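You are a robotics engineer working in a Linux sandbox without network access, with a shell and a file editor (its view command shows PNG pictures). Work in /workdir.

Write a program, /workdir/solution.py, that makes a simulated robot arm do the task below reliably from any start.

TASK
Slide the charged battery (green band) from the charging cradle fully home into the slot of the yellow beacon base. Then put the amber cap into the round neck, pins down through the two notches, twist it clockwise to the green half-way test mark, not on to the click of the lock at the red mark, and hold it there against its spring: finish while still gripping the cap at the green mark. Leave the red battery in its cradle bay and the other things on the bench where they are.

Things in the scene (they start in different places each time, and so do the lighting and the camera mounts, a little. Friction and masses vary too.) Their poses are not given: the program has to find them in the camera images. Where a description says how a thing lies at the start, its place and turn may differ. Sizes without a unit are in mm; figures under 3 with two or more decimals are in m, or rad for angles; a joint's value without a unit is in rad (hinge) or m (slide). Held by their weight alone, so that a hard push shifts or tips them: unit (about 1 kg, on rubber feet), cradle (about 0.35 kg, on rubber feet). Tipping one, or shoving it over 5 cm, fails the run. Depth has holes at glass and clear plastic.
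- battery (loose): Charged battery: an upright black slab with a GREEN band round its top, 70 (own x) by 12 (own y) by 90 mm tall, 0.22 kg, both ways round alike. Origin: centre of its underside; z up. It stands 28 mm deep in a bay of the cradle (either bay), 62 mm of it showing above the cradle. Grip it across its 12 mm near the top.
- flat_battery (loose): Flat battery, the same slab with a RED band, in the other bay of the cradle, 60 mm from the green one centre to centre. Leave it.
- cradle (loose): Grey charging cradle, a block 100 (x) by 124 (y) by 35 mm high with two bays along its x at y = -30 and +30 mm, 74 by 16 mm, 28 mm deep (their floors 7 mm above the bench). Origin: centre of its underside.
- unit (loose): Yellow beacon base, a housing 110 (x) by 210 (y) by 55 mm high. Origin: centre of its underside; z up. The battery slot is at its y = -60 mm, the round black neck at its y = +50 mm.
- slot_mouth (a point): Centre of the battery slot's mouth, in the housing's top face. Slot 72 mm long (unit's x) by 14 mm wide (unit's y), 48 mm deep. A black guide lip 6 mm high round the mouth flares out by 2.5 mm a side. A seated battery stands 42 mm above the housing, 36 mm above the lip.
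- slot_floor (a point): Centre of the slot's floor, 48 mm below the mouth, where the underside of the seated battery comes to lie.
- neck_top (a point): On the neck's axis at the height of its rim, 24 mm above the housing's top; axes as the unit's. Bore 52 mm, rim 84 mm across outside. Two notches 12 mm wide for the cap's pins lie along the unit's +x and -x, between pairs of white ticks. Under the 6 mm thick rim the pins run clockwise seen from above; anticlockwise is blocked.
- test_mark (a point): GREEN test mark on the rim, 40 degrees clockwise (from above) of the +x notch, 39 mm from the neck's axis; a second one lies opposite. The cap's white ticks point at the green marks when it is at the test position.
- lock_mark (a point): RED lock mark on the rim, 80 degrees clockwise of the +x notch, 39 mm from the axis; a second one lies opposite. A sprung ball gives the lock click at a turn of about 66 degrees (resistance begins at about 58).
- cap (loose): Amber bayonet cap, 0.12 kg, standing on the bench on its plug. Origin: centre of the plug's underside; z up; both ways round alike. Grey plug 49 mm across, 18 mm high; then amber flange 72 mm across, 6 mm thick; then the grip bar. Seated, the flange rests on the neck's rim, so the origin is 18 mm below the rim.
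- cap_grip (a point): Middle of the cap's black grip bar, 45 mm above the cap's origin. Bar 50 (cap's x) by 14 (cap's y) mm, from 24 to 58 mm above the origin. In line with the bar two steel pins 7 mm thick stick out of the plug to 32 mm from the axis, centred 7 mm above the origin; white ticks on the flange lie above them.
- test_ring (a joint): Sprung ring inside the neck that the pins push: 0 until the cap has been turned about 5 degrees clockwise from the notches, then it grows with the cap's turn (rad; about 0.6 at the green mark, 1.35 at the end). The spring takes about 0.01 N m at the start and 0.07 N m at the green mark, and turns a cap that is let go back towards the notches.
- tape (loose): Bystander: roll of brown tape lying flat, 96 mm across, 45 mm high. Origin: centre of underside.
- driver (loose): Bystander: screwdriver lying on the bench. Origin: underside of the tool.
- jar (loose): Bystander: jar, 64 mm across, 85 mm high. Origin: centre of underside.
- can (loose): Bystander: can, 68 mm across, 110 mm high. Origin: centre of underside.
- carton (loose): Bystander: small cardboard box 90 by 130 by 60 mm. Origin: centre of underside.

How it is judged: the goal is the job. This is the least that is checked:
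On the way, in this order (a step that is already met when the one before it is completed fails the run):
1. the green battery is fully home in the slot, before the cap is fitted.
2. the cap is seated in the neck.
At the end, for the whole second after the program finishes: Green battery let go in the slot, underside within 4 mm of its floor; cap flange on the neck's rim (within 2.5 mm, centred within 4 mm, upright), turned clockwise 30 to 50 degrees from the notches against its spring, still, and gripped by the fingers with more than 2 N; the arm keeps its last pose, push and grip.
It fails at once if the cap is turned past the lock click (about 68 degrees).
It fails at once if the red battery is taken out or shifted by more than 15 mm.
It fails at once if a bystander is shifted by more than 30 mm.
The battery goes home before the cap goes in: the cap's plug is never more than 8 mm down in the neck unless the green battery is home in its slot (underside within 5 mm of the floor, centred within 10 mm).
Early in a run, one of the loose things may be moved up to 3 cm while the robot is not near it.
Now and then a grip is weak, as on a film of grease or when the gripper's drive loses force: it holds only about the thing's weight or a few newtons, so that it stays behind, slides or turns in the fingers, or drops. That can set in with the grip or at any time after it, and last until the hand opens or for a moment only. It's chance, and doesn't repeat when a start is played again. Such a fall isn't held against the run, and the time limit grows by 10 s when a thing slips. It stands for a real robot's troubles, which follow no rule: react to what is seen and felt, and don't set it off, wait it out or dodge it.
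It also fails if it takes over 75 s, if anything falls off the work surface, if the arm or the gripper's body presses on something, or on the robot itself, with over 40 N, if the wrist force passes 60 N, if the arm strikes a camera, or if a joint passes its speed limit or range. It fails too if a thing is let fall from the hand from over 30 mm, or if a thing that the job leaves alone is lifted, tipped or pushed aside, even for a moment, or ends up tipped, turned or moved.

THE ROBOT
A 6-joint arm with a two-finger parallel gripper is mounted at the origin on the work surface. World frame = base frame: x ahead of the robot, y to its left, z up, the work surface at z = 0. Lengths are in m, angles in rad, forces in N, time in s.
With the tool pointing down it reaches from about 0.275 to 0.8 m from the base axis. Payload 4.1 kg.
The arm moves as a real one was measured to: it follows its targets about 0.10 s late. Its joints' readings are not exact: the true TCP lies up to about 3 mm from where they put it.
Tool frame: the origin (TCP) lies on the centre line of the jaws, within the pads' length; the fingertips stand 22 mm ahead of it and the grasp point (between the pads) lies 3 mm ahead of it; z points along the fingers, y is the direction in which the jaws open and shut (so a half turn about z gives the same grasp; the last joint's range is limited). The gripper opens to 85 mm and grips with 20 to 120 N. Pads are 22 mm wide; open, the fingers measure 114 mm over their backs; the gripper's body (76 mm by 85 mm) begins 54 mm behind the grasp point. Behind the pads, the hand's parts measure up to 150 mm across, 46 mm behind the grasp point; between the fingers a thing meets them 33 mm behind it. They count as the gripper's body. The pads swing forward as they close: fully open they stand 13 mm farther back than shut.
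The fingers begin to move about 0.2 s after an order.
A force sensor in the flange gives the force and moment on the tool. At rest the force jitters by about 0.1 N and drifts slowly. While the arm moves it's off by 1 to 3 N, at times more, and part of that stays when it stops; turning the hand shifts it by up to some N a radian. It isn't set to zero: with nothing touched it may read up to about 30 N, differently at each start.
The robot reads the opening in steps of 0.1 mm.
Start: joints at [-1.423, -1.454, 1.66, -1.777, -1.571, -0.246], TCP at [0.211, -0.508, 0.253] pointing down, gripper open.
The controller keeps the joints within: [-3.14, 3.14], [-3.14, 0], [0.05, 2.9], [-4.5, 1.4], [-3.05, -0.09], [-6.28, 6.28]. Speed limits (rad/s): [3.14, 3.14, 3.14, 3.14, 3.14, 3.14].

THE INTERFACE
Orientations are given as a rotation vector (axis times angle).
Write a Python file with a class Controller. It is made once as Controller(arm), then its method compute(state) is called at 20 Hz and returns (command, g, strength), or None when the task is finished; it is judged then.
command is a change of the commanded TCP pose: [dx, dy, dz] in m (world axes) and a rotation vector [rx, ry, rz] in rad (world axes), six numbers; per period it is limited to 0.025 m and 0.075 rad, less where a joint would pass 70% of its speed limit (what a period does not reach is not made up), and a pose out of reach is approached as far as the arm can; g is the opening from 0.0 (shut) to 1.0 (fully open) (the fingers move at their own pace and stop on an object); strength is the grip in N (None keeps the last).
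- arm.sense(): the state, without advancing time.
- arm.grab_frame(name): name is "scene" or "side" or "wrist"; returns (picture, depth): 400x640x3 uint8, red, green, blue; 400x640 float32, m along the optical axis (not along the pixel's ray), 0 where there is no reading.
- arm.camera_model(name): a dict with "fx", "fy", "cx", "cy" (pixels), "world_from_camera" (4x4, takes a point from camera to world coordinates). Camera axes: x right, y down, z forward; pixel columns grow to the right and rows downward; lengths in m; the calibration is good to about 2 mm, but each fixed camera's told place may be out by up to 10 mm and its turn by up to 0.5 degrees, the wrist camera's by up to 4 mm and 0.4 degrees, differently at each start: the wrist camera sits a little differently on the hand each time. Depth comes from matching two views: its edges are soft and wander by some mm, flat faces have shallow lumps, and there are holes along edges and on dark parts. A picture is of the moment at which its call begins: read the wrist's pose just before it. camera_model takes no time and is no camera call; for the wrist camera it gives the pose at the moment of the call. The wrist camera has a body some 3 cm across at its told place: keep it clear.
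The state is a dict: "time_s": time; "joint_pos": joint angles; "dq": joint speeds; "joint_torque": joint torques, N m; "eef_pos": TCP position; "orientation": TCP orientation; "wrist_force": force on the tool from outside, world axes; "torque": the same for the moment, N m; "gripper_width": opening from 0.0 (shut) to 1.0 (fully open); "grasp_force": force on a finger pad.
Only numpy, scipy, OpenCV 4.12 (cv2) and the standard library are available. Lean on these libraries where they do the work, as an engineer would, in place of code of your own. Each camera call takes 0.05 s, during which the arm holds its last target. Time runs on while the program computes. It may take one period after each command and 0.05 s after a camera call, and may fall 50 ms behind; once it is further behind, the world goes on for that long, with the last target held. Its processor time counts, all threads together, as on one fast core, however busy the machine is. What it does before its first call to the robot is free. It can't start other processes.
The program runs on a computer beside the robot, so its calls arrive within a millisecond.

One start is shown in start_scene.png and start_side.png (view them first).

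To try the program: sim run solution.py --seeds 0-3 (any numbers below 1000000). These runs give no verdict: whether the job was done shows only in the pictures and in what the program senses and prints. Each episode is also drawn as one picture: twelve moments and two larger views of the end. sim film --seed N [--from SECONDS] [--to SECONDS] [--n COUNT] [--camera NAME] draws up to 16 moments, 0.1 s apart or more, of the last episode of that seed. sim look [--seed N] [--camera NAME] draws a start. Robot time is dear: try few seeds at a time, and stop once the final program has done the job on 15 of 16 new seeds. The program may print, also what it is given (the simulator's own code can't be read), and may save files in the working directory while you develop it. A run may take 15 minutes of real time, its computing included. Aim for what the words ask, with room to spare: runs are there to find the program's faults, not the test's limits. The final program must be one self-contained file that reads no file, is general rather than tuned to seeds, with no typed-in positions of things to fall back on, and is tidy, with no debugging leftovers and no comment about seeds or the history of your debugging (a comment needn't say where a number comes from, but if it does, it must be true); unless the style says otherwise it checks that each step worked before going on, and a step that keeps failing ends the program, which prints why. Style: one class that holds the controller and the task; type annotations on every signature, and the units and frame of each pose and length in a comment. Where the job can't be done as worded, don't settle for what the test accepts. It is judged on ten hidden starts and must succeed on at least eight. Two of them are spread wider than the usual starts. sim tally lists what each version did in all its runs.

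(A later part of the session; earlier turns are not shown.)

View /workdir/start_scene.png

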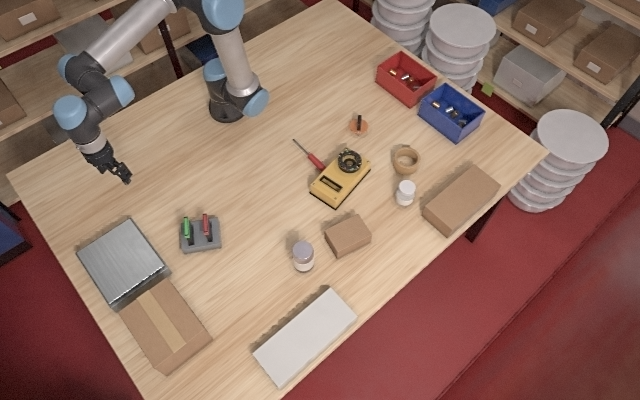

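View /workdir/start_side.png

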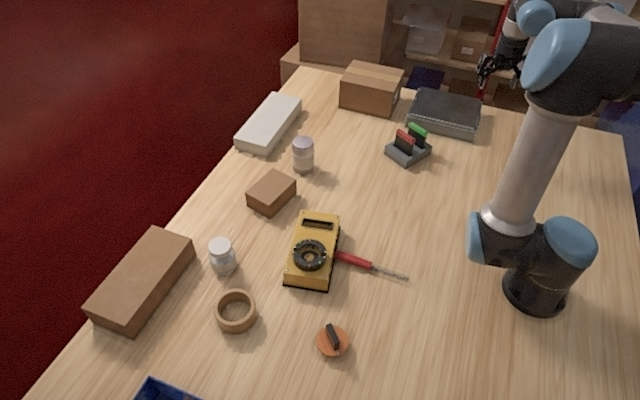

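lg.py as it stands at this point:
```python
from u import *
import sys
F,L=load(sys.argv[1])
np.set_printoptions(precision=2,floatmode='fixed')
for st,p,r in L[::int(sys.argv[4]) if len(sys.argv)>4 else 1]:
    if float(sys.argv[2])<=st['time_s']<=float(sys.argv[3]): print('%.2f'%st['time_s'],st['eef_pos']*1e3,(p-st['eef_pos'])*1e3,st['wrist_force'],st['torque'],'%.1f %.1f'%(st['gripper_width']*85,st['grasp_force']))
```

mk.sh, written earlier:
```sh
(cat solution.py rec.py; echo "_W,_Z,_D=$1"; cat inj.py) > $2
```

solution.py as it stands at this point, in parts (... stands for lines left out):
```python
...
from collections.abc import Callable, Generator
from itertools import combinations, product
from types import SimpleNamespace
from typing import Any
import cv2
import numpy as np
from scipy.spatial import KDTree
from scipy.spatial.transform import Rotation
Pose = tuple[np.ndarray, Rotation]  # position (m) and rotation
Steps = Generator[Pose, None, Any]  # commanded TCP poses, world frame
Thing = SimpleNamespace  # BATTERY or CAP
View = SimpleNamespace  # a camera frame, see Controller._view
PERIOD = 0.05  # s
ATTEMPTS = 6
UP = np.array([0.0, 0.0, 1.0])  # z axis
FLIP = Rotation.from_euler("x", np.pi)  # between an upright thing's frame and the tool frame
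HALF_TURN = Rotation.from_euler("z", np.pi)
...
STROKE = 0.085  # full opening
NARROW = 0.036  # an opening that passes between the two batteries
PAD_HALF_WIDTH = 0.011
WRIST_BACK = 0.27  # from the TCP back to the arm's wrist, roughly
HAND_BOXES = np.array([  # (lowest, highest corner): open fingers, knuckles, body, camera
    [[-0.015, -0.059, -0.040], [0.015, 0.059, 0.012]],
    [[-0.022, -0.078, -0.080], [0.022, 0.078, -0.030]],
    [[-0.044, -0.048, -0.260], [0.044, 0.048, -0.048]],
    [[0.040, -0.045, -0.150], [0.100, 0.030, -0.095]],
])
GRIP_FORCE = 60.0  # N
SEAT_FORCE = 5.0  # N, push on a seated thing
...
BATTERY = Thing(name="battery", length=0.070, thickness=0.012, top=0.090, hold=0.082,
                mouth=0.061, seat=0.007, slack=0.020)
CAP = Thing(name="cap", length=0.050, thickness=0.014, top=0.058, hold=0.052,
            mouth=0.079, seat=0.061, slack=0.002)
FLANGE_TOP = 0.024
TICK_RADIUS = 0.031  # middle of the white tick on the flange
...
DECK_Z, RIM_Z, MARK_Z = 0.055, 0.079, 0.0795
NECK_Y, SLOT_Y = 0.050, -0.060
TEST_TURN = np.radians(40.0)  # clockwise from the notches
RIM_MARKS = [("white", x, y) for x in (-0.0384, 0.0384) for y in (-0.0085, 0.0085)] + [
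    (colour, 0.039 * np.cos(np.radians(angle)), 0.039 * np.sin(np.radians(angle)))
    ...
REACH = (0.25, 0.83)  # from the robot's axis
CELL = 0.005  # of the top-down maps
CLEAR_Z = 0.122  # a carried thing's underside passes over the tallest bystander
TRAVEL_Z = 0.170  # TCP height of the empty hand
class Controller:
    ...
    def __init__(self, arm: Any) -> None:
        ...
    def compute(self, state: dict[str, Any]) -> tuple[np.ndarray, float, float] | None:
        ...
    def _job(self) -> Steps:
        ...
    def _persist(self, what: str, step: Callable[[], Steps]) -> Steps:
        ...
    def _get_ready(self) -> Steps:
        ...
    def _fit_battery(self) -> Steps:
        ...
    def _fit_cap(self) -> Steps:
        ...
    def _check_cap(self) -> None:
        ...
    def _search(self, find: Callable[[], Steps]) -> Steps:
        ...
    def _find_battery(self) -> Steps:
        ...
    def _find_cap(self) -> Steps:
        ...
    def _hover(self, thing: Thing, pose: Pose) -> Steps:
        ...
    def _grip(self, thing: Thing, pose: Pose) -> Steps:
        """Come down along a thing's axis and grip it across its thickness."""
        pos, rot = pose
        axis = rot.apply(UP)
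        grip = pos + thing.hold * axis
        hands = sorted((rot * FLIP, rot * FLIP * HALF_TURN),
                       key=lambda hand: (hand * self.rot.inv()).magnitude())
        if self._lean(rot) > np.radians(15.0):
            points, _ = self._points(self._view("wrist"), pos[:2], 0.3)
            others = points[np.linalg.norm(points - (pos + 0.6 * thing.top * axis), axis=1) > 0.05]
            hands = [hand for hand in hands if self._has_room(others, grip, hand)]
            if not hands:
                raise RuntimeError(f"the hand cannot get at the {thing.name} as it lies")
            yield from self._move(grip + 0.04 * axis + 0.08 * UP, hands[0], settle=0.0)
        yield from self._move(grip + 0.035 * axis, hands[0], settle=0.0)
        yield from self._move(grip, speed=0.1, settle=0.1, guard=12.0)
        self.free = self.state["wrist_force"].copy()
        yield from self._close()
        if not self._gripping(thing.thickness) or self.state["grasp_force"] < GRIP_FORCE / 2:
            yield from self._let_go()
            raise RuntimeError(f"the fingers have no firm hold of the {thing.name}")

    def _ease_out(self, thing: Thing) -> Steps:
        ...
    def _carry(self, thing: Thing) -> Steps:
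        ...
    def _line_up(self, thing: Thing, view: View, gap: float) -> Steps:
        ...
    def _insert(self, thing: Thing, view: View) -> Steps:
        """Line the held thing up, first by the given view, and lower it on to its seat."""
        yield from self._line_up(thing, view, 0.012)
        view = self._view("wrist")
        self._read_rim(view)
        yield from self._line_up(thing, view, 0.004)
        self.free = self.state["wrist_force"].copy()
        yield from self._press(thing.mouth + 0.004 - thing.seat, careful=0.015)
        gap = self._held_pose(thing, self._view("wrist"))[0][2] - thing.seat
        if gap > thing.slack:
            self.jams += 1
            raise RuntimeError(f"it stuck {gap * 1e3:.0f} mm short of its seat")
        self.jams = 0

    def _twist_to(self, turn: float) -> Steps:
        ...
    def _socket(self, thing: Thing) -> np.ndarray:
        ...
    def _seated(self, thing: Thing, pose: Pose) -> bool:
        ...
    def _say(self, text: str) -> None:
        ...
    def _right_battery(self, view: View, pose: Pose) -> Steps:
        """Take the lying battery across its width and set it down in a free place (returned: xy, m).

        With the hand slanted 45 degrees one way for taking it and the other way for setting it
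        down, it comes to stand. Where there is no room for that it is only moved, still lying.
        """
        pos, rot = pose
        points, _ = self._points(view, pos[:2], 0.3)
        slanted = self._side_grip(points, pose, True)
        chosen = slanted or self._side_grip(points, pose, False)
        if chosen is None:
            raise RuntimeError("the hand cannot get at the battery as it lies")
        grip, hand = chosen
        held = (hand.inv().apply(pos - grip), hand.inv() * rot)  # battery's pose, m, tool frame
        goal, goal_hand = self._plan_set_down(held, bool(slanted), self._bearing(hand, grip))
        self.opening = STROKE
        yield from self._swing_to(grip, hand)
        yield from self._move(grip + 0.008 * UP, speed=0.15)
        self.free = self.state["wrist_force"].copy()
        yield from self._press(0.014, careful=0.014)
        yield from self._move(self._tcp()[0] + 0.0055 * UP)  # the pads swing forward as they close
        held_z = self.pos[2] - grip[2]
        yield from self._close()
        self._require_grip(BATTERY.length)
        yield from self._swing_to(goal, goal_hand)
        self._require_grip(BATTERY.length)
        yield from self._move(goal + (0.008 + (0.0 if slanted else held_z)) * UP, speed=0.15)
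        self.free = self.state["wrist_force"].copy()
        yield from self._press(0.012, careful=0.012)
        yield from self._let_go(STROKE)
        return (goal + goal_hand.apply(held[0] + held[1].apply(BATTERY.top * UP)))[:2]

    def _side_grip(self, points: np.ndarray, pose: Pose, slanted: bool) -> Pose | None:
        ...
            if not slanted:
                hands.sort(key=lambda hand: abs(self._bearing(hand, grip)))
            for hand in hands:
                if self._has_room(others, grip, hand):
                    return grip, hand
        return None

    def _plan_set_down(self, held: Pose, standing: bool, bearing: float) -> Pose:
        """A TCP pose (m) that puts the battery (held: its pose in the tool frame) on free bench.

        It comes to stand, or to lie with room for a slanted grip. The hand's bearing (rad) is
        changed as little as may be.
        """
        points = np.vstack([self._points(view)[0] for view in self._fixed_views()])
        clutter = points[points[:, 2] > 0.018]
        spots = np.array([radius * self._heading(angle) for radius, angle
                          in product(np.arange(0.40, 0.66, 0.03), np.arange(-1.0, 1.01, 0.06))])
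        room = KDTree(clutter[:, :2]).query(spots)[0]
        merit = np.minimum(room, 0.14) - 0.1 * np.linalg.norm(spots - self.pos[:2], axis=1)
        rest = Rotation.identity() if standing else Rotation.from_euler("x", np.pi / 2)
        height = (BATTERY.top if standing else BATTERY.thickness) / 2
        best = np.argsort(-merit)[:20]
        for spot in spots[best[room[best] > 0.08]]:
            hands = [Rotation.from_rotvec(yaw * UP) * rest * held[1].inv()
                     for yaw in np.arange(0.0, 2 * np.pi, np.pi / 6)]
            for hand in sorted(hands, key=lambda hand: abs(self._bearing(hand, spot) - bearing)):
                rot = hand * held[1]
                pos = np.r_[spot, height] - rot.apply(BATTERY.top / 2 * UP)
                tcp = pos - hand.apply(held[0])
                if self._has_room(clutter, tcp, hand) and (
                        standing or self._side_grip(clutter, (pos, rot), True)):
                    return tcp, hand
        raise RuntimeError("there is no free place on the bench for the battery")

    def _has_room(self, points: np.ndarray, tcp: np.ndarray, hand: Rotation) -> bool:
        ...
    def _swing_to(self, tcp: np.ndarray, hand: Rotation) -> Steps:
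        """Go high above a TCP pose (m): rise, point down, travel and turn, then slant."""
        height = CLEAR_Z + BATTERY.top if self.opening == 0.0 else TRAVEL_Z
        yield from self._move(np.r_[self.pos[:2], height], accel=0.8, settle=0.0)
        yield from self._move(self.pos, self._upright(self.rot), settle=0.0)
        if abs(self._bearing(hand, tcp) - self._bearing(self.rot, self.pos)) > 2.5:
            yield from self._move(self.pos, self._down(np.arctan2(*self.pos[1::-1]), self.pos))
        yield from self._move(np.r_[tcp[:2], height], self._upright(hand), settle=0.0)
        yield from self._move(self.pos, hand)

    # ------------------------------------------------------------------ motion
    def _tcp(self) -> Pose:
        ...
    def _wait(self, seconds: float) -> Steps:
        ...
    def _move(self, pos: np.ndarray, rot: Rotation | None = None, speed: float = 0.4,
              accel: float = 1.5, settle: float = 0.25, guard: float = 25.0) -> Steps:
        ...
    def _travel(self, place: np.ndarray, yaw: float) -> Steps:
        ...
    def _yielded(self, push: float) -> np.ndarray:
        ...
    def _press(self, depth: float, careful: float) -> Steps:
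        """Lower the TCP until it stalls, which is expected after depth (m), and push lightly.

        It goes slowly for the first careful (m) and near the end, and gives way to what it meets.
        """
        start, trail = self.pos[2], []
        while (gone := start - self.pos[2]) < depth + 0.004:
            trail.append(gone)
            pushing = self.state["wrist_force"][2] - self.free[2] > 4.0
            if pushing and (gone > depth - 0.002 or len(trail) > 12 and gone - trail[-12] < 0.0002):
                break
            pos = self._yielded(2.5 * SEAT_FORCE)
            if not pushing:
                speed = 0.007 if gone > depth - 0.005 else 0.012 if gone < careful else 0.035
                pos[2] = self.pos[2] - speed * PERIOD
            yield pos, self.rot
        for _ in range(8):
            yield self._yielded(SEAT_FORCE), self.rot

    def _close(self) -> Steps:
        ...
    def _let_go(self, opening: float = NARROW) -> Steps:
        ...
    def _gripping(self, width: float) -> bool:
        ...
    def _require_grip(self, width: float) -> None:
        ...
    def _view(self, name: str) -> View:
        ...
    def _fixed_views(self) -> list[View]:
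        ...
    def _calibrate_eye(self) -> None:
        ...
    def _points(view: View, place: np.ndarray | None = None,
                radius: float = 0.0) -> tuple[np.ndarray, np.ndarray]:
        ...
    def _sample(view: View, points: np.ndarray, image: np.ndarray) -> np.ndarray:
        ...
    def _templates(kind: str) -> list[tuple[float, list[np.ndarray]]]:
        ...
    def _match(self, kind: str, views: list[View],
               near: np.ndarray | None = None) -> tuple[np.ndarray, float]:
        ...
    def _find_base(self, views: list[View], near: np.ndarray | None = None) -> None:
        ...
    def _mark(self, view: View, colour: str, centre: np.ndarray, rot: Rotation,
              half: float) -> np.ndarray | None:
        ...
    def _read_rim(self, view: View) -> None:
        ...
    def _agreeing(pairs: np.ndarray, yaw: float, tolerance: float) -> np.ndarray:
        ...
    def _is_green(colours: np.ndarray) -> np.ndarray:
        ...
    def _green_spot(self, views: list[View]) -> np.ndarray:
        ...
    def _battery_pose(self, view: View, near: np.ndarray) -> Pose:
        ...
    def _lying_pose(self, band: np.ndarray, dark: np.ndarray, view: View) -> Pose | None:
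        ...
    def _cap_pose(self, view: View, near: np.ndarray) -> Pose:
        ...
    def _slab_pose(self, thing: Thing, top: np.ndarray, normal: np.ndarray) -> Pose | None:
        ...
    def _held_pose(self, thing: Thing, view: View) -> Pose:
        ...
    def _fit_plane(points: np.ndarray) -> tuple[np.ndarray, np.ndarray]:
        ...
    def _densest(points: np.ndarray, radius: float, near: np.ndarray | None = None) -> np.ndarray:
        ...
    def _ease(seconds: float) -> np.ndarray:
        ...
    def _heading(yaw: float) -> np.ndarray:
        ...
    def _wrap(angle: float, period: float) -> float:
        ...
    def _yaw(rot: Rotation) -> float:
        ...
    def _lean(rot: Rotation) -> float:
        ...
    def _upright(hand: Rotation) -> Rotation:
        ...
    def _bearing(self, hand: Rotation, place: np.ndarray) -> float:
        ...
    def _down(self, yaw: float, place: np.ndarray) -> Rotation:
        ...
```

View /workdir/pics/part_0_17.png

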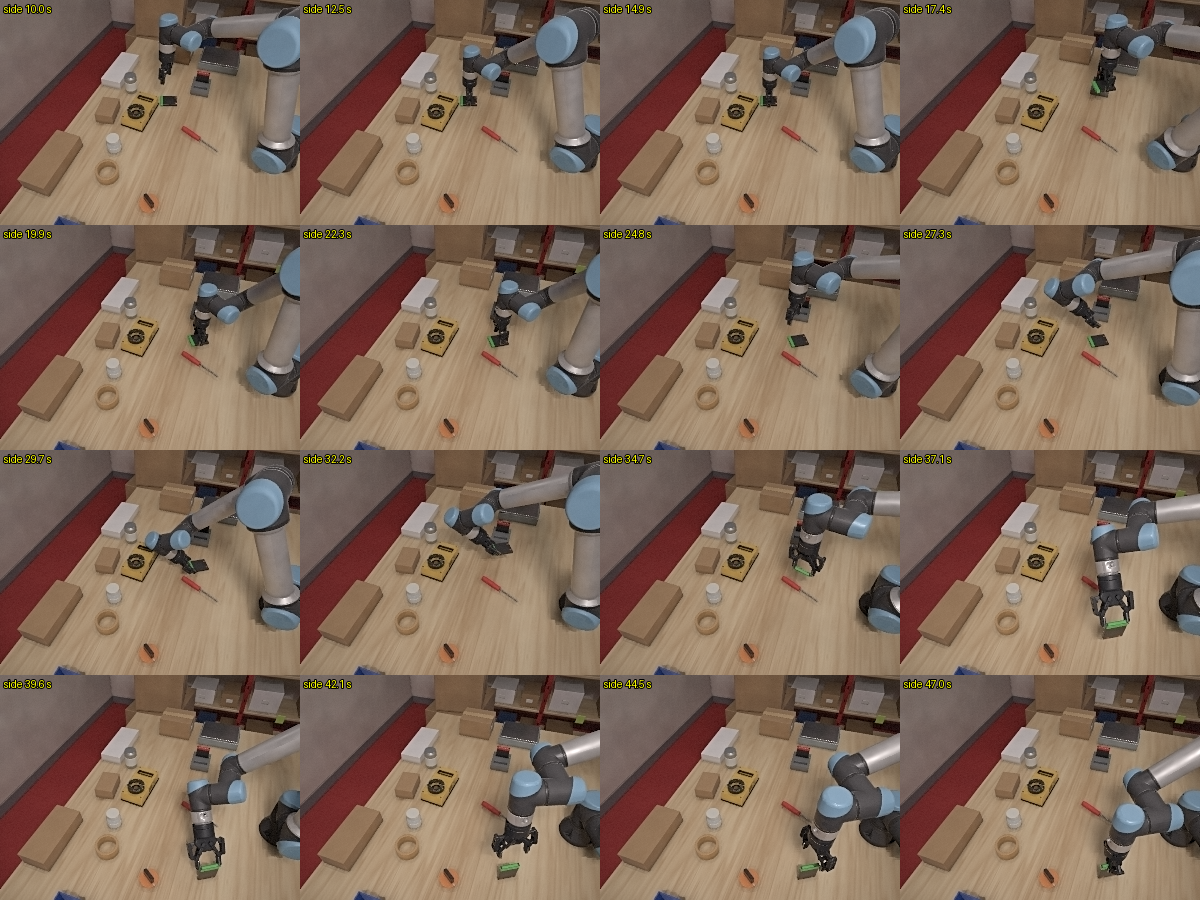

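```bash
cd /workdir; python3 - <<'E'
s=open('solution.py').read()
s=s.replace("""        yield from self._move(grip + 0.008 * UP, speed=0.15)
        self.free = self.state["wrist_force"].copy()
        yield from self._press(0.014, careful=0.014)
        yield from self._move(self._tcp()[0] + 0.0055 * UP)  # the pads swing forward as they close
        held_z = self.pos[2] - grip[2]
""","""        yield from self._move(grip + 0.004 * UP, speed=0.25, guard=12.0)
        yield from self._press(0.009, careful=0.009)  # the fingertips feel for the bench
        yield from self._move(self._tcp()[0] + 0.006 * UP, settle=0.0)  # room for the pads' swing
""").replace("""        yield from self._move(goal + (0.008 + (0.0 if slanted else held_z)) * UP, speed=0.15)
        self.free = self.state["wrist_force"].copy()
        yield from self._press(0.012, careful=0.012)
""","""        yield from self._move(goal + 0.008 * UP, speed=0.25, guard=12.0)
        yield from self._press(0.009, careful=0.009)
""").replace("""        self.free = self.state["wrist_force"].copy()
        yield from self._press(thing.mouth""","""        yield from self._press(thing.mouth""").replace("""        start, trail = self.pos[2], []
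""","""        start, trail, self.free = self.pos[2], [], self.state["wrist_force"].copy()
""").replace("clutter = points[points[:, 2] > 0.018]","""itself = (np.linalg.norm(points[:, :2] - lying_at, axis=1) < 0.06) & (points[:, 2] < 0.03)
        clutter = points[(points[:, 2] > 0.018) & ~itself]""").replace("def _plan_set_down(self, held: Pose, standing: bool, bearing: float) -> Pose:","""def _plan_set_down(self, held: Pose, lying_at: np.ndarray, standing: bool,
                       bearing: float) -> Pose:""").replace("""        It comes to stand, or to lie with room for a slanted grip. The hand's bearing (rad) is
        changed as little as may be.""","""        It comes to stand, or to lie with room for a slanted grip, not far from lying_at (xy, m).
        The hand's bearing (rad) is changed as little as may be.""").replace("0.1 * np.linalg.norm(spots - self.pos[:2], axis=1)","0.15 * np.linalg.norm(spots - lying_at, axis=1)")
s=s.replace("""        goal, goal_hand = self._plan_set_down(held, bool(slanted), self._bearing(hand, grip))
""","""        middle = pos + rot.apply(BATTERY.top / 2 * UP)
        goal, goal_hand = self._plan_set_down(held, middle[:2], bool(slanted),
                                              self._bearing(hand, grip))
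""").replace("""        yield from self._move(self.pos, hand)

""","""        yield from self._move(self.pos, hand, settle=0.0)

""")
open('solution.py','w').write(s)
E
sh mk.sh "13.1,.165,(.4,1.0)" devc.py; sim run devc.py --seeds 18-20; sh mk.sh "11.1,.135,(0,.3)" devb.py; sim run devb.py --seeds 21-22
```

```text
seed 18: ran (32.34 s, 1.44 s of it while the program computed)
  peaks (forces smoothed over 0.04 s; joint_speed as a share of its limit): {'wrist_N': 10.73, 'joint_speed': 0.53}
  printed:
    d/r_9a48aa.pkl
    [ 13.6 s] battery home: +0.6 mm from the floor
    [ 19.6 s] fitting the cap: the cap slides in the fingers
    INJECTED drop at 24.72 [0.5185 0.0244 0.174 ]
    [ 25.4 s] fitting the cap: the cap is not to be seen in the fingers
    [ 25.4 s] fitting the cap: it has slipped out of the fingers
    [ 30.9 s] done: cap turned 37.8 deg, +0.0 mm from its seat, 1.2 mm off centre, gripped with 60 N
seed 19: ran (42.33 s, 1.33 s of it while the program computed)
  peaks (forces smoothed over 0.04 s; joint_speed as a share of its limit): {'wrist_N': 9.3, 'joint_speed': 0.29}
  printed:
    d/r_cc56d4.pkl
    [ 13.5 s] battery home: +0.3 mm from the floor
    INJECTED drop at 18.99 [0.5733 0.1196 0.1741]
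    [ 19.8 s] fitting the cap: it has slipped out of the fingers
    [ 35.9 s] fitting the cap: cap turned 38.7 deg, -0.0 mm from its seat, 1.2 mm off centre, gripped with 28 N
    [ 40.9 s] done: cap turned 38.3 deg, -0.1 mm from its seat, 1.4 mm off centre, gripped with 60 N
seed 20: ran (71.51 s, 3.26 s of it while the program computed)
  peaks (forces smoothed over 0.04 s; joint_speed as a share of its limit): {'wrist_N': 18.74, 'joint_speed': 0.68}
  printed:
    d/r_410f2c.pkl
    [ 14.6 s] battery home: +0.7 mm from the floor
    INJECTED drop at 20.97 [0.549 0.196 0.174]
    [ 22.2 s] fitting the cap: it has slipped out of the fingers
    [ 24.2 s] the cap is not where it was looked for; looking again
    [ 32.7 s] fitting the cap: the cap is not where it was looked for
    [ 35.9 s] the cap is not where it was looked for; looking again
    [ 43.2 s] fitting the cap: the cap is not where it was looked for
    [ 44.7 s] the cap is not where it was looked for; looking again
    [ 53.6 s] fitting the cap: the cap is not where it was looked for
    [ 55.8 s] the cap is not where it was looked for; looking again
    [ 62.5 s] fitting the cap: the cap is not where it was looked for
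    [ 65.9 s] the cap is not where it was looked for; looking again
    [ 70.2 s] fitting the cap: the arm did not reach its goal
    [ 70.2 s] stopped: fitting the cap failed 6 times
seed 18 drawn, picture: /workdir/pics/film_17_18.png
seed 19 drawn, picture: /workdir/pics/film_17_19.png
seed 20 drawn, picture: /workdir/pics/film_17_20.png
3 run
seed 21: ran (19.79 s, 0.79 s of it while the program computed)
  peaks (forces smoothed over 0.04 s; joint_speed as a share of its limit): {'wrist_N': 2.69, 'joint_speed': 0.27}
  printed:
    d/r_4930b1.pkl
    INJECTED drop at 6.32 [ 0.6136 -0.2989  0.2039]
    [  7.5 s] fitting the battery: it has slipped out of the fingers
    [  9.9 s] fitting the battery: the hand cannot get at the battery as it lies
    [ 12.0 s] fitting the battery: the hand cannot get at the battery as it lies
    [ 14.2 s] fitting the battery: the hand cannot get at the battery as it lies
    [ 16.3 s] fitting the battery: the hand cannot get at the battery as it lies
    [ 18.4 s] fitting the battery: the hand cannot get at the battery as it lies
    [ 18.4 s] stopped: fitting the battery failed 6 times
seed 22: ran (67.68 s, 1.07 s of it while the program computed)
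  peaks (forces smoothed over 0.04 s; joint_speed as a share of its limit): {'wrist_N': 12.23, 'joint_speed': 0.4}
  printed:
    d/r_c38701.pkl
    INJECTED drop at 7.08 [ 0.6406 -0.2632  0.2038]
    [  8.7 s] fitting the battery: it has slipped out of the fingers
    [ 11.2 s] the battery has fallen over
    [ 24.5 s] the battery has fallen over
    [ 54.0 s] battery home: +0.5 mm from the floor
    [ 66.2 s] done: cap turned 39.1 deg, +0.1 mm from its seat, 0.5 mm off centre, gripped with 59 N
seed 21 drawn, picture: /workdir/pics/film_19_21.png
seed 22 drawn, picture: /workdir/pics/film_19_22.png
2 run
```

View /workdir/pics/film_17_20.png

View /workdir/pics/film_19_21.png

View /workdir/pics/film_17_19.png

```bash
cd /workdir; python3 lg.py d/r_9a48aa.pkl 17.3 19.2 1; echo;  python3 lg.py d/r_cc56d4.pkl 19.8 41 5
```

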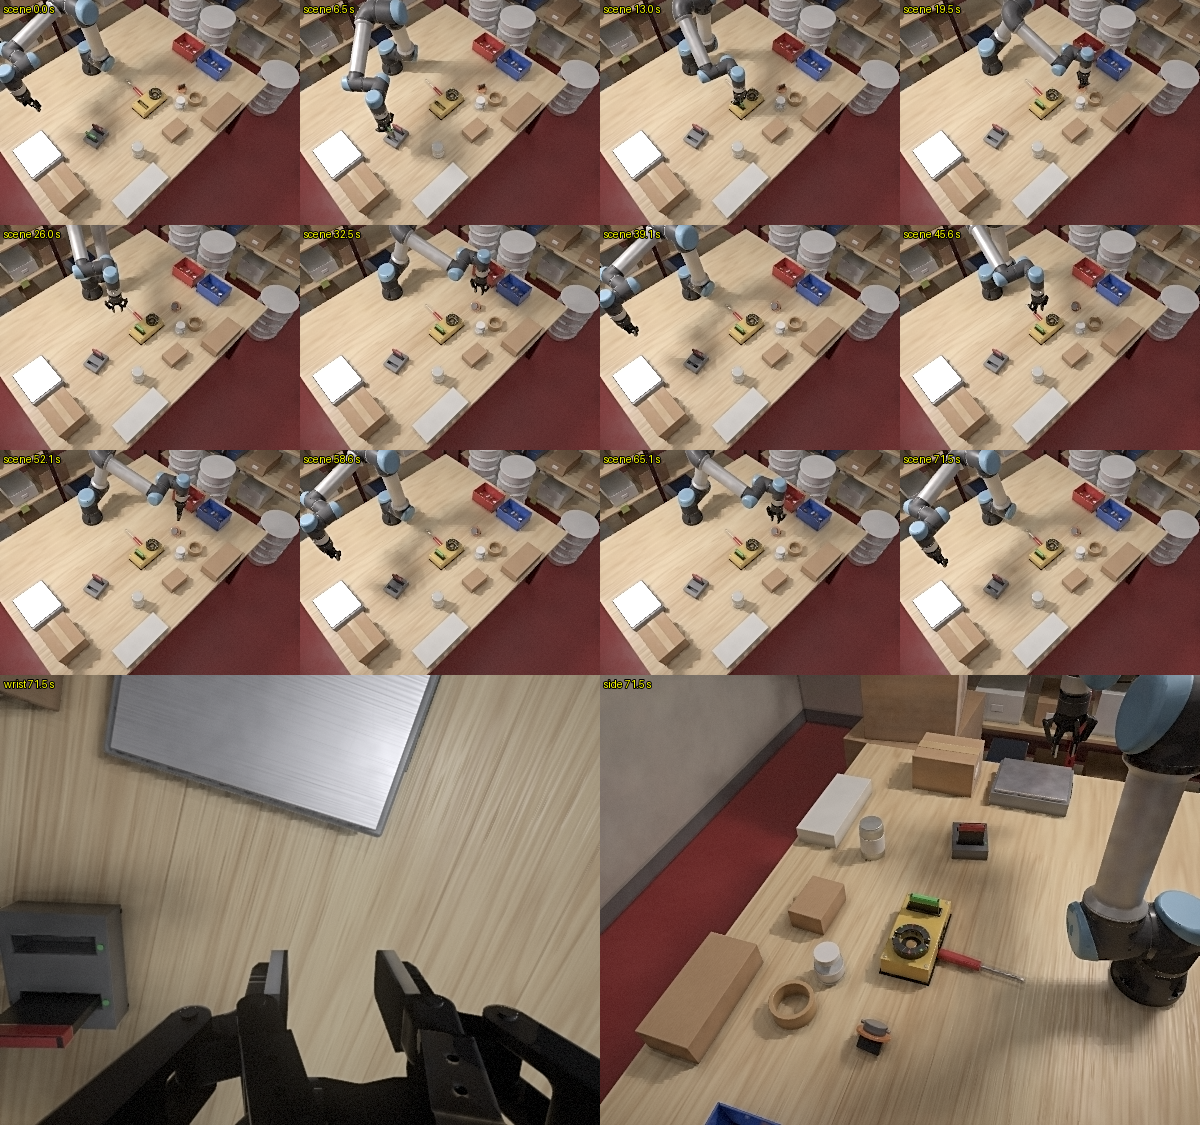

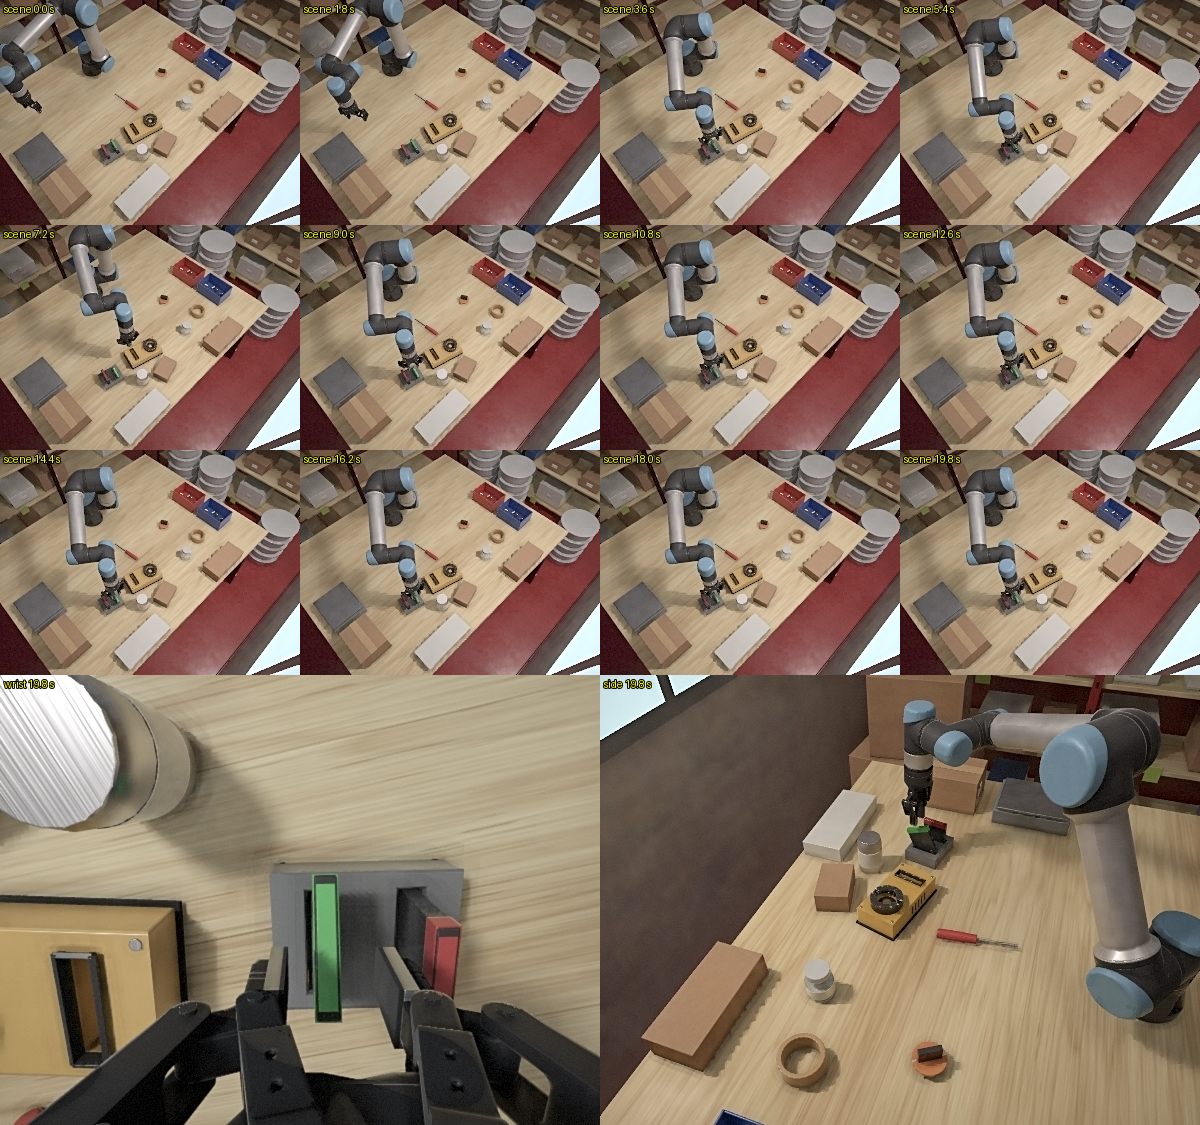

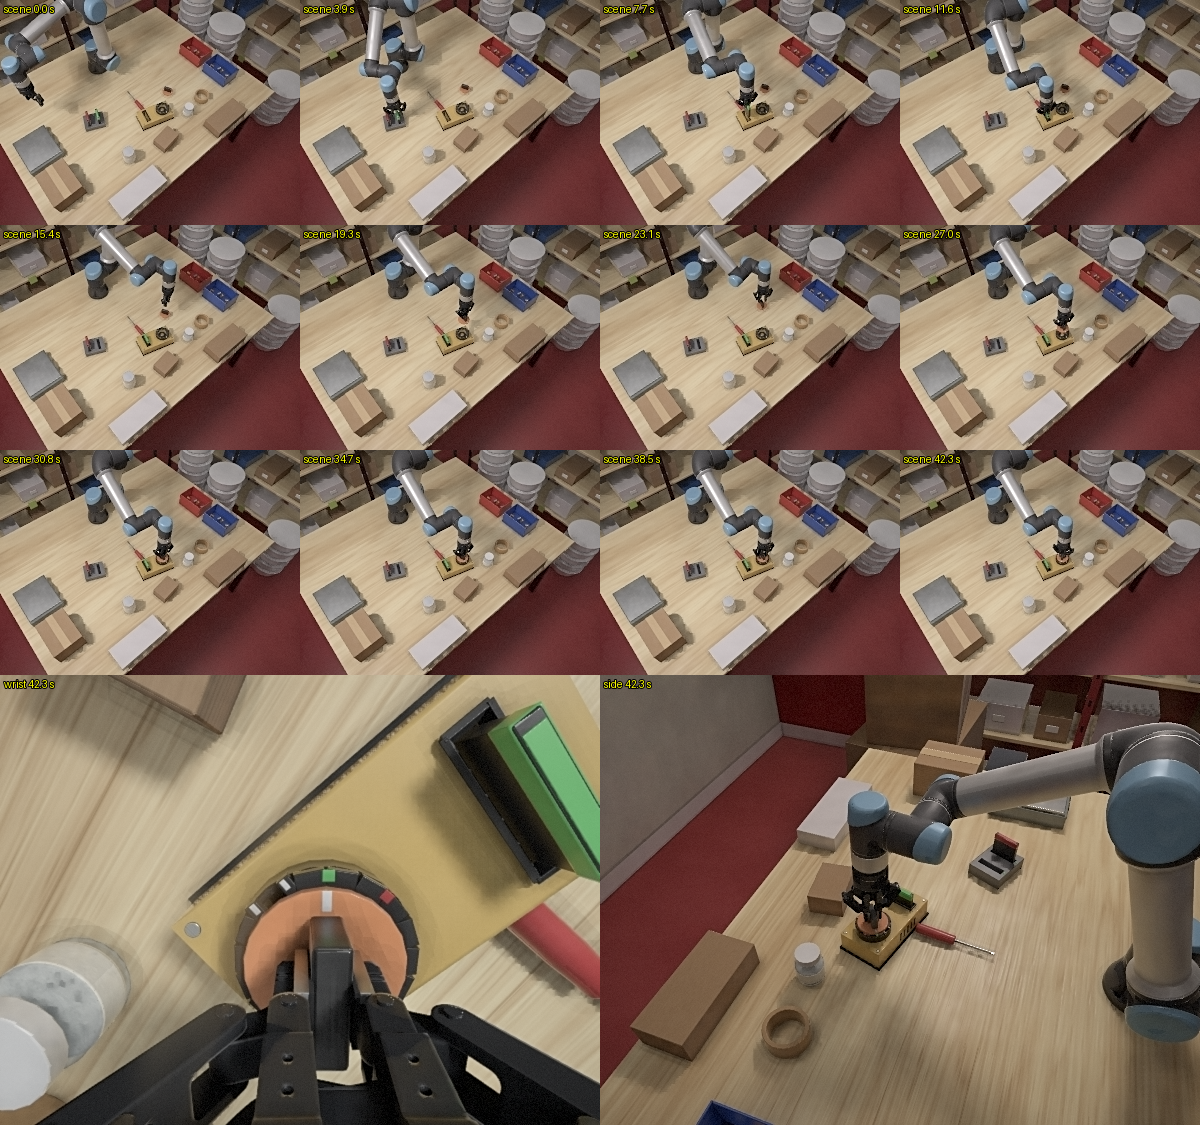

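```text
17.30 [512.03 293.24  54.61] [ 0.04  0.01 -3.03] [-4.19 -6.13 -0.43] [ 0.03 -0.02  0.09] 36.0 0.0
17.35 [511.93 293.21  52.72] [ 0.13  0.04 -1.14] [-2.98 -6.25 -0.16] [0.00 0.00 0.05] 36.0 0.0
17.40 [511.91 293.21  51.86] [ 0.15  0.04 -0.27] [-3.16 -5.83  0.14] [0.01 0.01 0.05] 36.0 0.0
17.45 [512.01 293.22  51.65] [ 0.05  0.03 -0.07] [-3.00 -6.24  0.43] [ 0.02 -0.01  0.05] 36.0 0.0
17.50 [512.03 293.25  51.57] [ 0.03 -0.00  0.01] [-3.37 -6.20  0.80] [ 0.02 -0.01  0.06] 36.0 0.0
17.55 [512.04 293.24  51.54] [0.02 0.01 0.04] [-3.05 -5.98  0.67] [ 0.04 -0.01  0.06] 36.0 0.0
17.60 [512.03 293.26  51.54] [ 0.03 -0.01  0.04] [-3.24 -6.01  0.77] [0.02 0.01 0.06] 36.0 0.0
17.65 [512.07 293.26  51.58] [-0.01 -0.01 -0.00] [-2.98 -6.14  0.86] [ 0.02 -0.01  0.03] 30.2 0.0
17.70 [512.08 293.25  51.56] [-0.02  0.00  0.02] [-3.00 -6.04  0.57] [ 0.03 -0.01  0.06] 22.7 0.0
17.75 [512.07 293.25  51.58] [-0.00 -0.00 -0.00] [-3.19 -6.24  0.50] [ 0.04 -0.00  0.05] 15.3 0.0
17.80 [512.18 293.34  51.76] [-0.12 -0.09 -0.17] [-3.45 -6.38  2.82] [ 0.04 -0.06  0.05] 13.1 60.2
17.85 [512.17 293.32  51.72] [-0.11 -0.07 -0.14] [-3.21 -6.27  2.49] [ 0.08 -0.05  0.06] 13.1 60.1
17.90 [512.15 293.31  51.72] [-0.09 -0.07  1.62] [-3.08 -6.13  2.34] [ 0.09 -0.06  0.05] 13.1 60.1
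18.00 [512.14 293.27  51.78] [-0.08 -0.02  5.80] [-2.80 -6.21 -0.30] [ 0.09 -0.10  0.04] 13.1 59.7
18.05 [511.91 293.19  52.41] [0.15 0.06 9.41] [-3.16 -6.34 -1.88] [0.02 0.02 0.05] 13.7 17.7
18.10 [511.80 293.16  54.72] [0.26 0.09 8.86] [-3.40 -6.29  0.34] [-0.01  0.03  0.07] 13.9 4.5
18.15 [511.92 293.19  58.21] [0.14 0.06 5.37] [-3.37 -5.97  1.51] [-0.02  0.05  0.05] 13.9 3.6
18.20 [512.09 293.26  61.21] [-0.03 -0.01  2.38] [-3.33 -6.21  1.20] [-0.03  0.06  0.08] 13.9 3.2
18.25 [512.18 293.29  62.83] [-0.12 -0.04  0.75] [-3.91 -6.39  1.01] [-0.03  0.06  0.06] 13.9 3.0
18.35 [512.10 293.28  63.55] [-0.04 -0.03  0.04] [-3.36 -6.11 -0.11] [ 0.03 -0.05  0.06] 13.9 3.1
18.40 [512.10 293.26  63.58] [-0.04 -0.01  0.00] [-3.18 -6.22 -0.03] [ 0.06 -0.10  0.05] 13.9 3.2
18.45 [512.09 293.26  63.59] [-0.03 -0.01 -0.00] [-3.04 -6.34  0.02] [ 0.07 -0.10  0.06] 13.9 3.3
18.50 [512.08 293.29  63.57] [-0.02 -0.04  0.01] [-2.91 -6.19 -0.19] [ 0.07 -0.11  0.04] 13.9 3.3
18.55 [512.05 293.26  63.55] [ 0.01 -0.01  0.03] [-3.37 -6.32  0.10] [0.00 0.01 0.05] 19.7 0.0
18.60 [512.05 293.27  63.56] [ 0.01 -0.02  0.02] [-3.24 -6.47  0.24] [ 0.02 -0.00  0.06] 27.1 0.0
18.65 [512.06 293.25  63.57] [0.00 0.00 0.02] [-3.36 -6.29  0.40] [-0.00  0.02  0.05] 34.5 0.0
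18.70 [512.07 293.28  63.58] [-0.00 -0.03 -0.00] [-3.14 -6.03  0.30] [ 0.01 -0.00  0.05] 36.0 0.0
18.75 [512.06 293.25  63.58] [ 0.00 -0.00  0.00] [-3.32 -6.40  0.21] [ 0.00 -0.01  0.06] 36.0 0.0
18.80 [512.04 293.27  63.57] [ 0.02 -0.02  1.83] [-3.45 -6.34  0.18] [0.00 0.01 0.05] 36.0 0.0
18.85 [512.00 293.22  63.62] [0.06 0.03 7.09] [-3.44 -6.41 -0.33] [-0.00 -0.00  0.06] 36.0 0.0
18.90 [511.94 293.20  64.51] [ 0.12  0.05 14.65] [-2.89 -6.13 -1.31] [-0.00  0.01  0.05] 36.0 0.0
18.95 [511.78 293.17  67.43] [ 0.28  0.08 22.76] [-3.27 -5.44 -1.17] [-0.01  0.01  0.06] 36.0 0.0
19.00 [511.75 293.14  73.24] [ 0.31  0.11 29.78] [-3.38 -5.48 -1.01] [0.02 0.01 0.04] 36.0 0.0
19.05 [511.82 293.16  81.83] [ 0.24  0.08 34.96] [-2.50 -6.82 -0.96] [ 0.02 -0.01  0.04] 36.0 0.0
19.10 [511.93 293.21  92.80] [ 0.13  0.04 37.76] [-2.02 -6.26 -1.08] [0.02 0.00 0.06] 36.0 0.0
19.15 [512.07 293.25 105.38] [-0.01  0.00 38.01] [-2.67 -7.08 -0.78] [-0.00  0.02  0.06] 36.0 0.0
19.20 [512.21 293.31 118.75] [-0.15 -0.06 35.67] [-3.59 -5.71 -0.36] [0.00 0.00 0.09] 36.0 0.0

19.99 [611.32  76.13 173.98] [ 0.01 -0.04  0.02] [-3.48 -6.27  6.83] [0.11 0.07 0.12] 0.0 0.0
20.24 [611.33  76.12 174.01] [ 0.00 -0.02 -0.01] [-3.65 -6.18  6.57] [0.11 0.07 0.10] 28.1 0.0
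20.70 [608.82  78.31 173.84] [-14.32  13.07  -0.19] [-3.13 -7.24  5.71] [-0.03 -0.06  0.11] 36.0 0.0
20.95 [572.43 111.61 173.12] [-36.42  32.89  -0.67] [-2.90 -6.51  6.27] [ 0.02 -0.03  0.09] 36.0 0.0
21.20 [505.36 172.96 171.92] [-39.34  35.11  -0.92] [-3.85 -5.65  6.50] [0.12 0.07 0.10] 36.0 0.0
21.45 [443.05 229.33 170.62] [-21.16  18.82  -0.53] [-4.77 -6.58  5.99] [0.23 0.18 0.12] 36.0 0.0
21.70 [418.28 251.50 170.12] [-0.71  0.56 -0.12] [-3.17 -5.90  5.66] [0.16 0.10 0.09] 36.0 0.0
22.00 [417.63 252.17 169.13] [ -1.15   0.74 -13.03] [-2.11 -7.17  7.36] [0.12 0.05 0.08] 36.0 0.0
22.25 [415.06 254.33 134.61] [ -2.29   1.49 -25.59] [-3.75 -4.99  5.88] [0.11 0.05 0.11] 36.0 0.0
22.50 [412.18 256.09 103.50] [ 0.08  0.12 -0.91] [-3.55 -6.30  5.51] [0.12 0.05 0.12] 36.0 0.0
22.80 [412.40 256.29 101.80] [ 0.17  0.12 -9.62] [-3.53 -5.55  7.04] [0.09 0.06 0.11] 36.0 0.0
23.05 [412.67 256.48  87.07] [ 0.07  0.03 -6.42] [-3.88 -6.22  6.17] [0.09 0.05 0.11] 36.0 0.0
23.30 [412.85 256.56  70.79] [ -0.11  -0.04 -13.06] [-2.89 -6.10  6.89] [0.12 0.06 0.13] 36.0 0.0
23.55 [412.65 256.48  52.92] [ 0.09  0.03 -1.23] [-3.60 -6.78  5.72] [0.11 0.06 0.11] 36.0 0.0
23.80 [412.74 256.51  51.67] [0.00 0.01 0.02] [-3.43 -5.95  6.63] [0.12 0.07 0.10] 36.0 0.0
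24.05 [412.88 256.57  51.83] [-0.14 -0.05 -0.15] [-3.76 -5.97  9.04] [0.15 0.09 0.12] 13.1 59.9
24.35 [412.59 256.48  58.34] [0.15 0.04 5.34] [-3.10 -6.68  4.22] [0.11 0.05 0.11] 13.5 28.1
24.65 [412.54 256.47  65.66] [ 0.20  0.05 12.42] [-2.94 -6.01  3.49] [0.11 0.05 0.09] 13.5 27.8
24.90 [412.66 256.49  95.92] [ 0.08  0.02 28.01] [-3.48 -5.78  4.81] [0.11 0.06 0.10] 13.5 27.8
25.15 [412.92 256.57 144.22] [-0.17 -0.06 21.52] [-4.00 -6.54  5.70] [0.12 0.06 0.11] 13.5 27.9
25.45 [412.92 256.46 173.42] [ 3.84 -3.60  0.58] [-4.34 -5.54  4.80] [0.13 0.08 0.10] 13.5 27.9
25.70 [430.68 240.36 173.97] [ 27.67 -25.29   0.03] [-4.50 -6.07  5.37] [0.24 0.19 0.11] 13.5 27.9
25.95 [486.61 190.00 174.08] [ 39.55 -36.54  -0.08] [-4.76 -5.16  5.44] [0.15 0.10 0.09] 13.5 27.8
26.20 [554.88 127.86 174.04] [ 32.20 -29.73  -0.04] [-1.56 -6.43  4.51] [ 0.03 -0.01  0.11] 13.5 27.9
26.45 [602.11  84.41 173.79] [ 9.22 -8.31  0.21] [-2.16 -7.91  5.16] [-0.04 -0.11  0.12] 13.5 27.8
26.70 [611.21  76.09 173.78] [0.12 0.00 0.22] [-3.42 -5.70  5.26] [0.10 0.07 0.11] 13.5 27.8
27.00 [611.83  76.21 166.62] [  0.60   0.03 -16.79] [-2.74 -6.19  6.08] [0.10 0.05 0.09] 13.5 27.9
27.25 [612.43  76.27 144.73] [ 0.26 -0.01 -0.51] [-3.28 -6.31  4.61] [0.12 0.06 0.09] 13.5 27.9
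27.55 [612.69  76.33 143.52] [-0.43  0.71 -6.31] [-2.96 -5.88  5.85] [0.08 0.07 0.11] 13.5 27.9
27.80 [612.08  77.17 135.98] [0.12 0.00 0.03] [-3.53 -6.31  5.87] [0.11 0.08 0.11] 13.5 27.8
28.05 [612.15  77.18 135.14] [ 0.04 -0.01 -1.53] [-3.74 -6.34  6.20] [0.11 0.06 0.12] 13.5 27.8
28.30 [612.15  77.17 132.21] [ 0.04  0.01 -1.60] [-3.88 -6.26  5.43] [0.10 0.04 0.10] 13.5 27.8
28.55 [612.14  77.18 129.21] [ 0.05 -0.01 -1.60] [-3.12 -6.62  5.33] [0.11 0.07 0.12] 13.5 27.8
28.80 [612.12  77.18 126.19] [ 0.07 -0.01 -1.58] [-3.59 -7.11  4.82] [0.09 0.06 0.12] 13.5 27.8
29.05 [612.14  77.18 123.18] [ 0.05 -0.00 -1.57] [-3.83 -7.40  5.14] [0.11 0.07 0.10] 13.5 27.8
29.30 [612.17  77.19 119.74] [ 0.02 -0.02 -1.78] [-2.75 -5.96  5.53] [0.09 0.05 0.10] 13.5 27.8
29.55 [612.14  77.18 117.09] [ 0.06 -0.01 -0.88] [-2.89 -6.03  5.06] [0.09 0.07 0.10] 13.5 27.8
29.80 [612.13  77.19 115.32] [ 0.06 -0.01 -0.86] [-3.45 -6.30  5.56] [0.11 0.07 0.11] 13.5 27.8
30.05 [612.21  77.16 113.70] [-0.01  0.01 -0.99] [-4.22 -6.88  9.32] [0.06 0.30 0.13] 13.5 27.9
30.30 [612.37  77.10 112.23] [-0.17  0.08 -1.27] [-3.33 -6.99  9.06] [0.00 0.08 0.11] 13.6 27.8
30.55 [612.37  77.09 110.50] [-0.18  0.09 -0.63] [-3.58 -7.48  9.26] [0.01 0.07 0.11] 13.6 27.8
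30.80 [612.37  77.10 110.11] [-0.17  0.07 -0.33] [-3.78 -7.28  9.59] [0.00 0.11 0.12] 13.6 27.8
31.10 [612.34  77.14 110.03] [-0.14  0.03 -0.35] [-4.31 -6.43  9.27] [0.18 0.27 0.15] 13.6 28.0
31.35 [612.33  77.24 109.98] [-0.14 -0.07 -0.33] [-4.68 -5.75  9.89] [0.32 0.35 0.16] 13.6 28.0
31.60 [612.33  77.20 109.98] [-0.14 -0.03 -0.36] [-4.51 -5.76 10.85] [0.18 0.40 0.18] 13.6 27.9
31.85 [612.33  77.15 110.02] [-0.16  0.02 -0.40] [-5.62 -6.20 10.45] [0.05 0.49 0.19] 13.6 27.9
32.10 [612.28  77.12 110.02] [-0.14  0.04 -0.36] [-5.45 -7.09 11.24] [0.03 0.57 0.19] 13.6 27.8
32.35 [612.21  77.12 109.99] [-0.12  0.02 -0.30] [-5.65 -6.84 11.65] [0.05 0.60 0.18] 13.6 27.8
32.60 [612.15  77.06 110.00] [-0.16  0.04 -0.31] [-5.55 -7.04 10.58] [0.07 0.36 0.19] 13.6 27.7
32.85 [612.13  77.06 110.01] [-0.14  0.04 -0.31] [-5.08 -7.30 10.24] [0.06 0.22 0.17] 13.6 27.6
33.15 [612.14  77.00 110.02] [-0.18  0.09 -0.35] [-4.49 -7.81 10.33] [-0.13  0.16  0.11] 13.6 27.4
33.40 [612.19  76.88 110.01] [-0.23  0.19 -0.41] [-3.10 -7.21 10.13] [-0.28  0.05  0.07] 13.6 27.4
33.65 [612.24  76.86 109.99] [-0.26  0.16 -0.42] [-2.57 -8.62 10.02] [-0.20 -0.11  0.08] 13.6 27.3
33.90 [612.30  76.87 109.96] [-0.31  0.13 -0.45] [-2.35 -6.93  9.74] [-0.02 -0.23  0.07] 13.6 27.1
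34.15 [612.36  76.92 109.95] [-0.34  0.06 -0.48] [-2.72 -6.54 10.88] [ 0.14 -0.30  0.08] 13.6 27.2
34.40 [612.39  76.94 109.94] [-0.37  0.04 -0.49] [-1.82 -6.61 10.56] [ 0.22 -0.32  0.09] 13.6 27.2
34.65 [612.41  76.97 109.93] [-0.38  0.01 -0.50] [-1.70 -6.52 10.49] [ 0.22 -0.30  0.07] 13.6 27.3
34.90 [612.41  76.96 109.93] [-0.38  0.03 -0.49] [-1.99 -6.50 10.86] [ 0.22 -0.26  0.07] 13.6 27.3
35.15 [612.05  76.98 109.45] [-0.02 -0.00 -0.02] [-3.58 -6.48  7.15] [0.11 0.09 0.11] 36.0 0.0
35.40 [611.78  76.98 118.79] [ 0.26  0.00 26.19] [-3.56 -6.41  5.56] [0.10 0.09 0.12] 36.0 0.0
35.65 [612.33  76.98 162.58] [-0.30 -0.00  7.42] [-2.47 -6.45  7.81] [0.09 0.07 0.11] 36.0 0.0
35.90 [612.08  76.98 170.06] [-0.03 -0.00  1.43] [-3.74 -6.02  6.52] [0.11 0.06 0.12] 36.0 0.0
36.48 [612.10  76.97 182.95] [ 0.27 -0.01 15.56] [-3.58 -6.72  6.20] [0.11 0.06 0.13] 36.0 0.0
36.73 [612.50  76.95 199.85] [-0.11  0.01  0.15] [-3.76 -6.61  6.36] [0.11 0.05 0.11] 36.0 0.0
37.02 [612.61  77.13 196.27] [ -0.15   0.53 -18.46] [-3.59 -7.26  8.57] [0.09 0.08 0.11] 36.0 0.0
37.27 [612.31  78.02 166.40] [ 0.20  0.08 -2.72] [-3.34 -6.23  5.77] [0.10 0.09 0.11] 36.0 0.0
37.58 [612.52  78.11 163.60] [ 0.01  0.09 -5.44] [-3.57 -6.03  6.94] [0.10 0.05 0.09] 36.0 0.0
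37.83 [612.47  78.38 149.79] [ 0.10  0.01 -4.87] [-3.63 -6.38  5.73] [0.11 0.06 0.11] 36.0 0.0
38.08 [612.69  78.39 136.49] [ -0.12  -0.00 -13.56] [-3.23 -5.51  7.27] [0.11 0.08 0.10] 36.0 0.0
38.33 [612.48  78.40 115.63] [ 0.09 -0.01 -2.94] [-3.72 -5.39  6.30] [0.11 0.05 0.11] 36.0 0.0
38.58 [612.57  78.40 112.67] [ 0.00 -0.01  0.02] [-3.47 -5.64  7.25] [0.12 0.07 0.11] 36.0 0.0
38.83 [612.67  78.39 112.87] [-0.10  0.00 -0.18] [-4.27 -6.18  8.71] [0.16 0.17 0.12] 13.1 59.1
39.08 [612.63  78.43 112.83] [-0.06 -0.04 -0.27] [-5.02 -6.46  9.34] [0.18 0.39 0.15] 13.1 59.3
39.33 [612.66  78.33 112.82] [-0.12  0.02 -0.32] [-5.69 -7.69 11.08] [-0.00  0.60  0.18] 13.1 59.5
39.58 [612.54  78.13 112.81] [-0.12  0.09 -0.33] [-6.00 -7.61 11.52] [-0.25  0.75  0.21] 13.1 59.6
39.83 [612.41  77.94 112.82] [-0.14  0.13 -0.33] [-5.98 -8.31 12.04] [-0.38  0.89  0.20] 13.1 59.7
40.08 [612.24  77.76 112.85] [-0.14  0.12 -0.34] [-6.59 -8.33 12.06] [-0.30  0.97  0.20] 13.1 59.7
40.33 [612.06  77.68 112.85] [-0.08  0.06 -0.32] [-5.57 -7.86 11.84] [-0.14  0.90  0.19] 13.1 59.7
40.58 [612.02  77.62 112.86] [-0.09  0.07 -0.34] [-4.92 -6.95 11.30] [-0.02  0.72  0.17] 13.1 59.7
40.83 [611.99  77.61 112.85] [-0.06  0.08 -0.32] [-4.71 -7.12 11.15] [0.02 0.72 0.19] 13.1 59.7
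```

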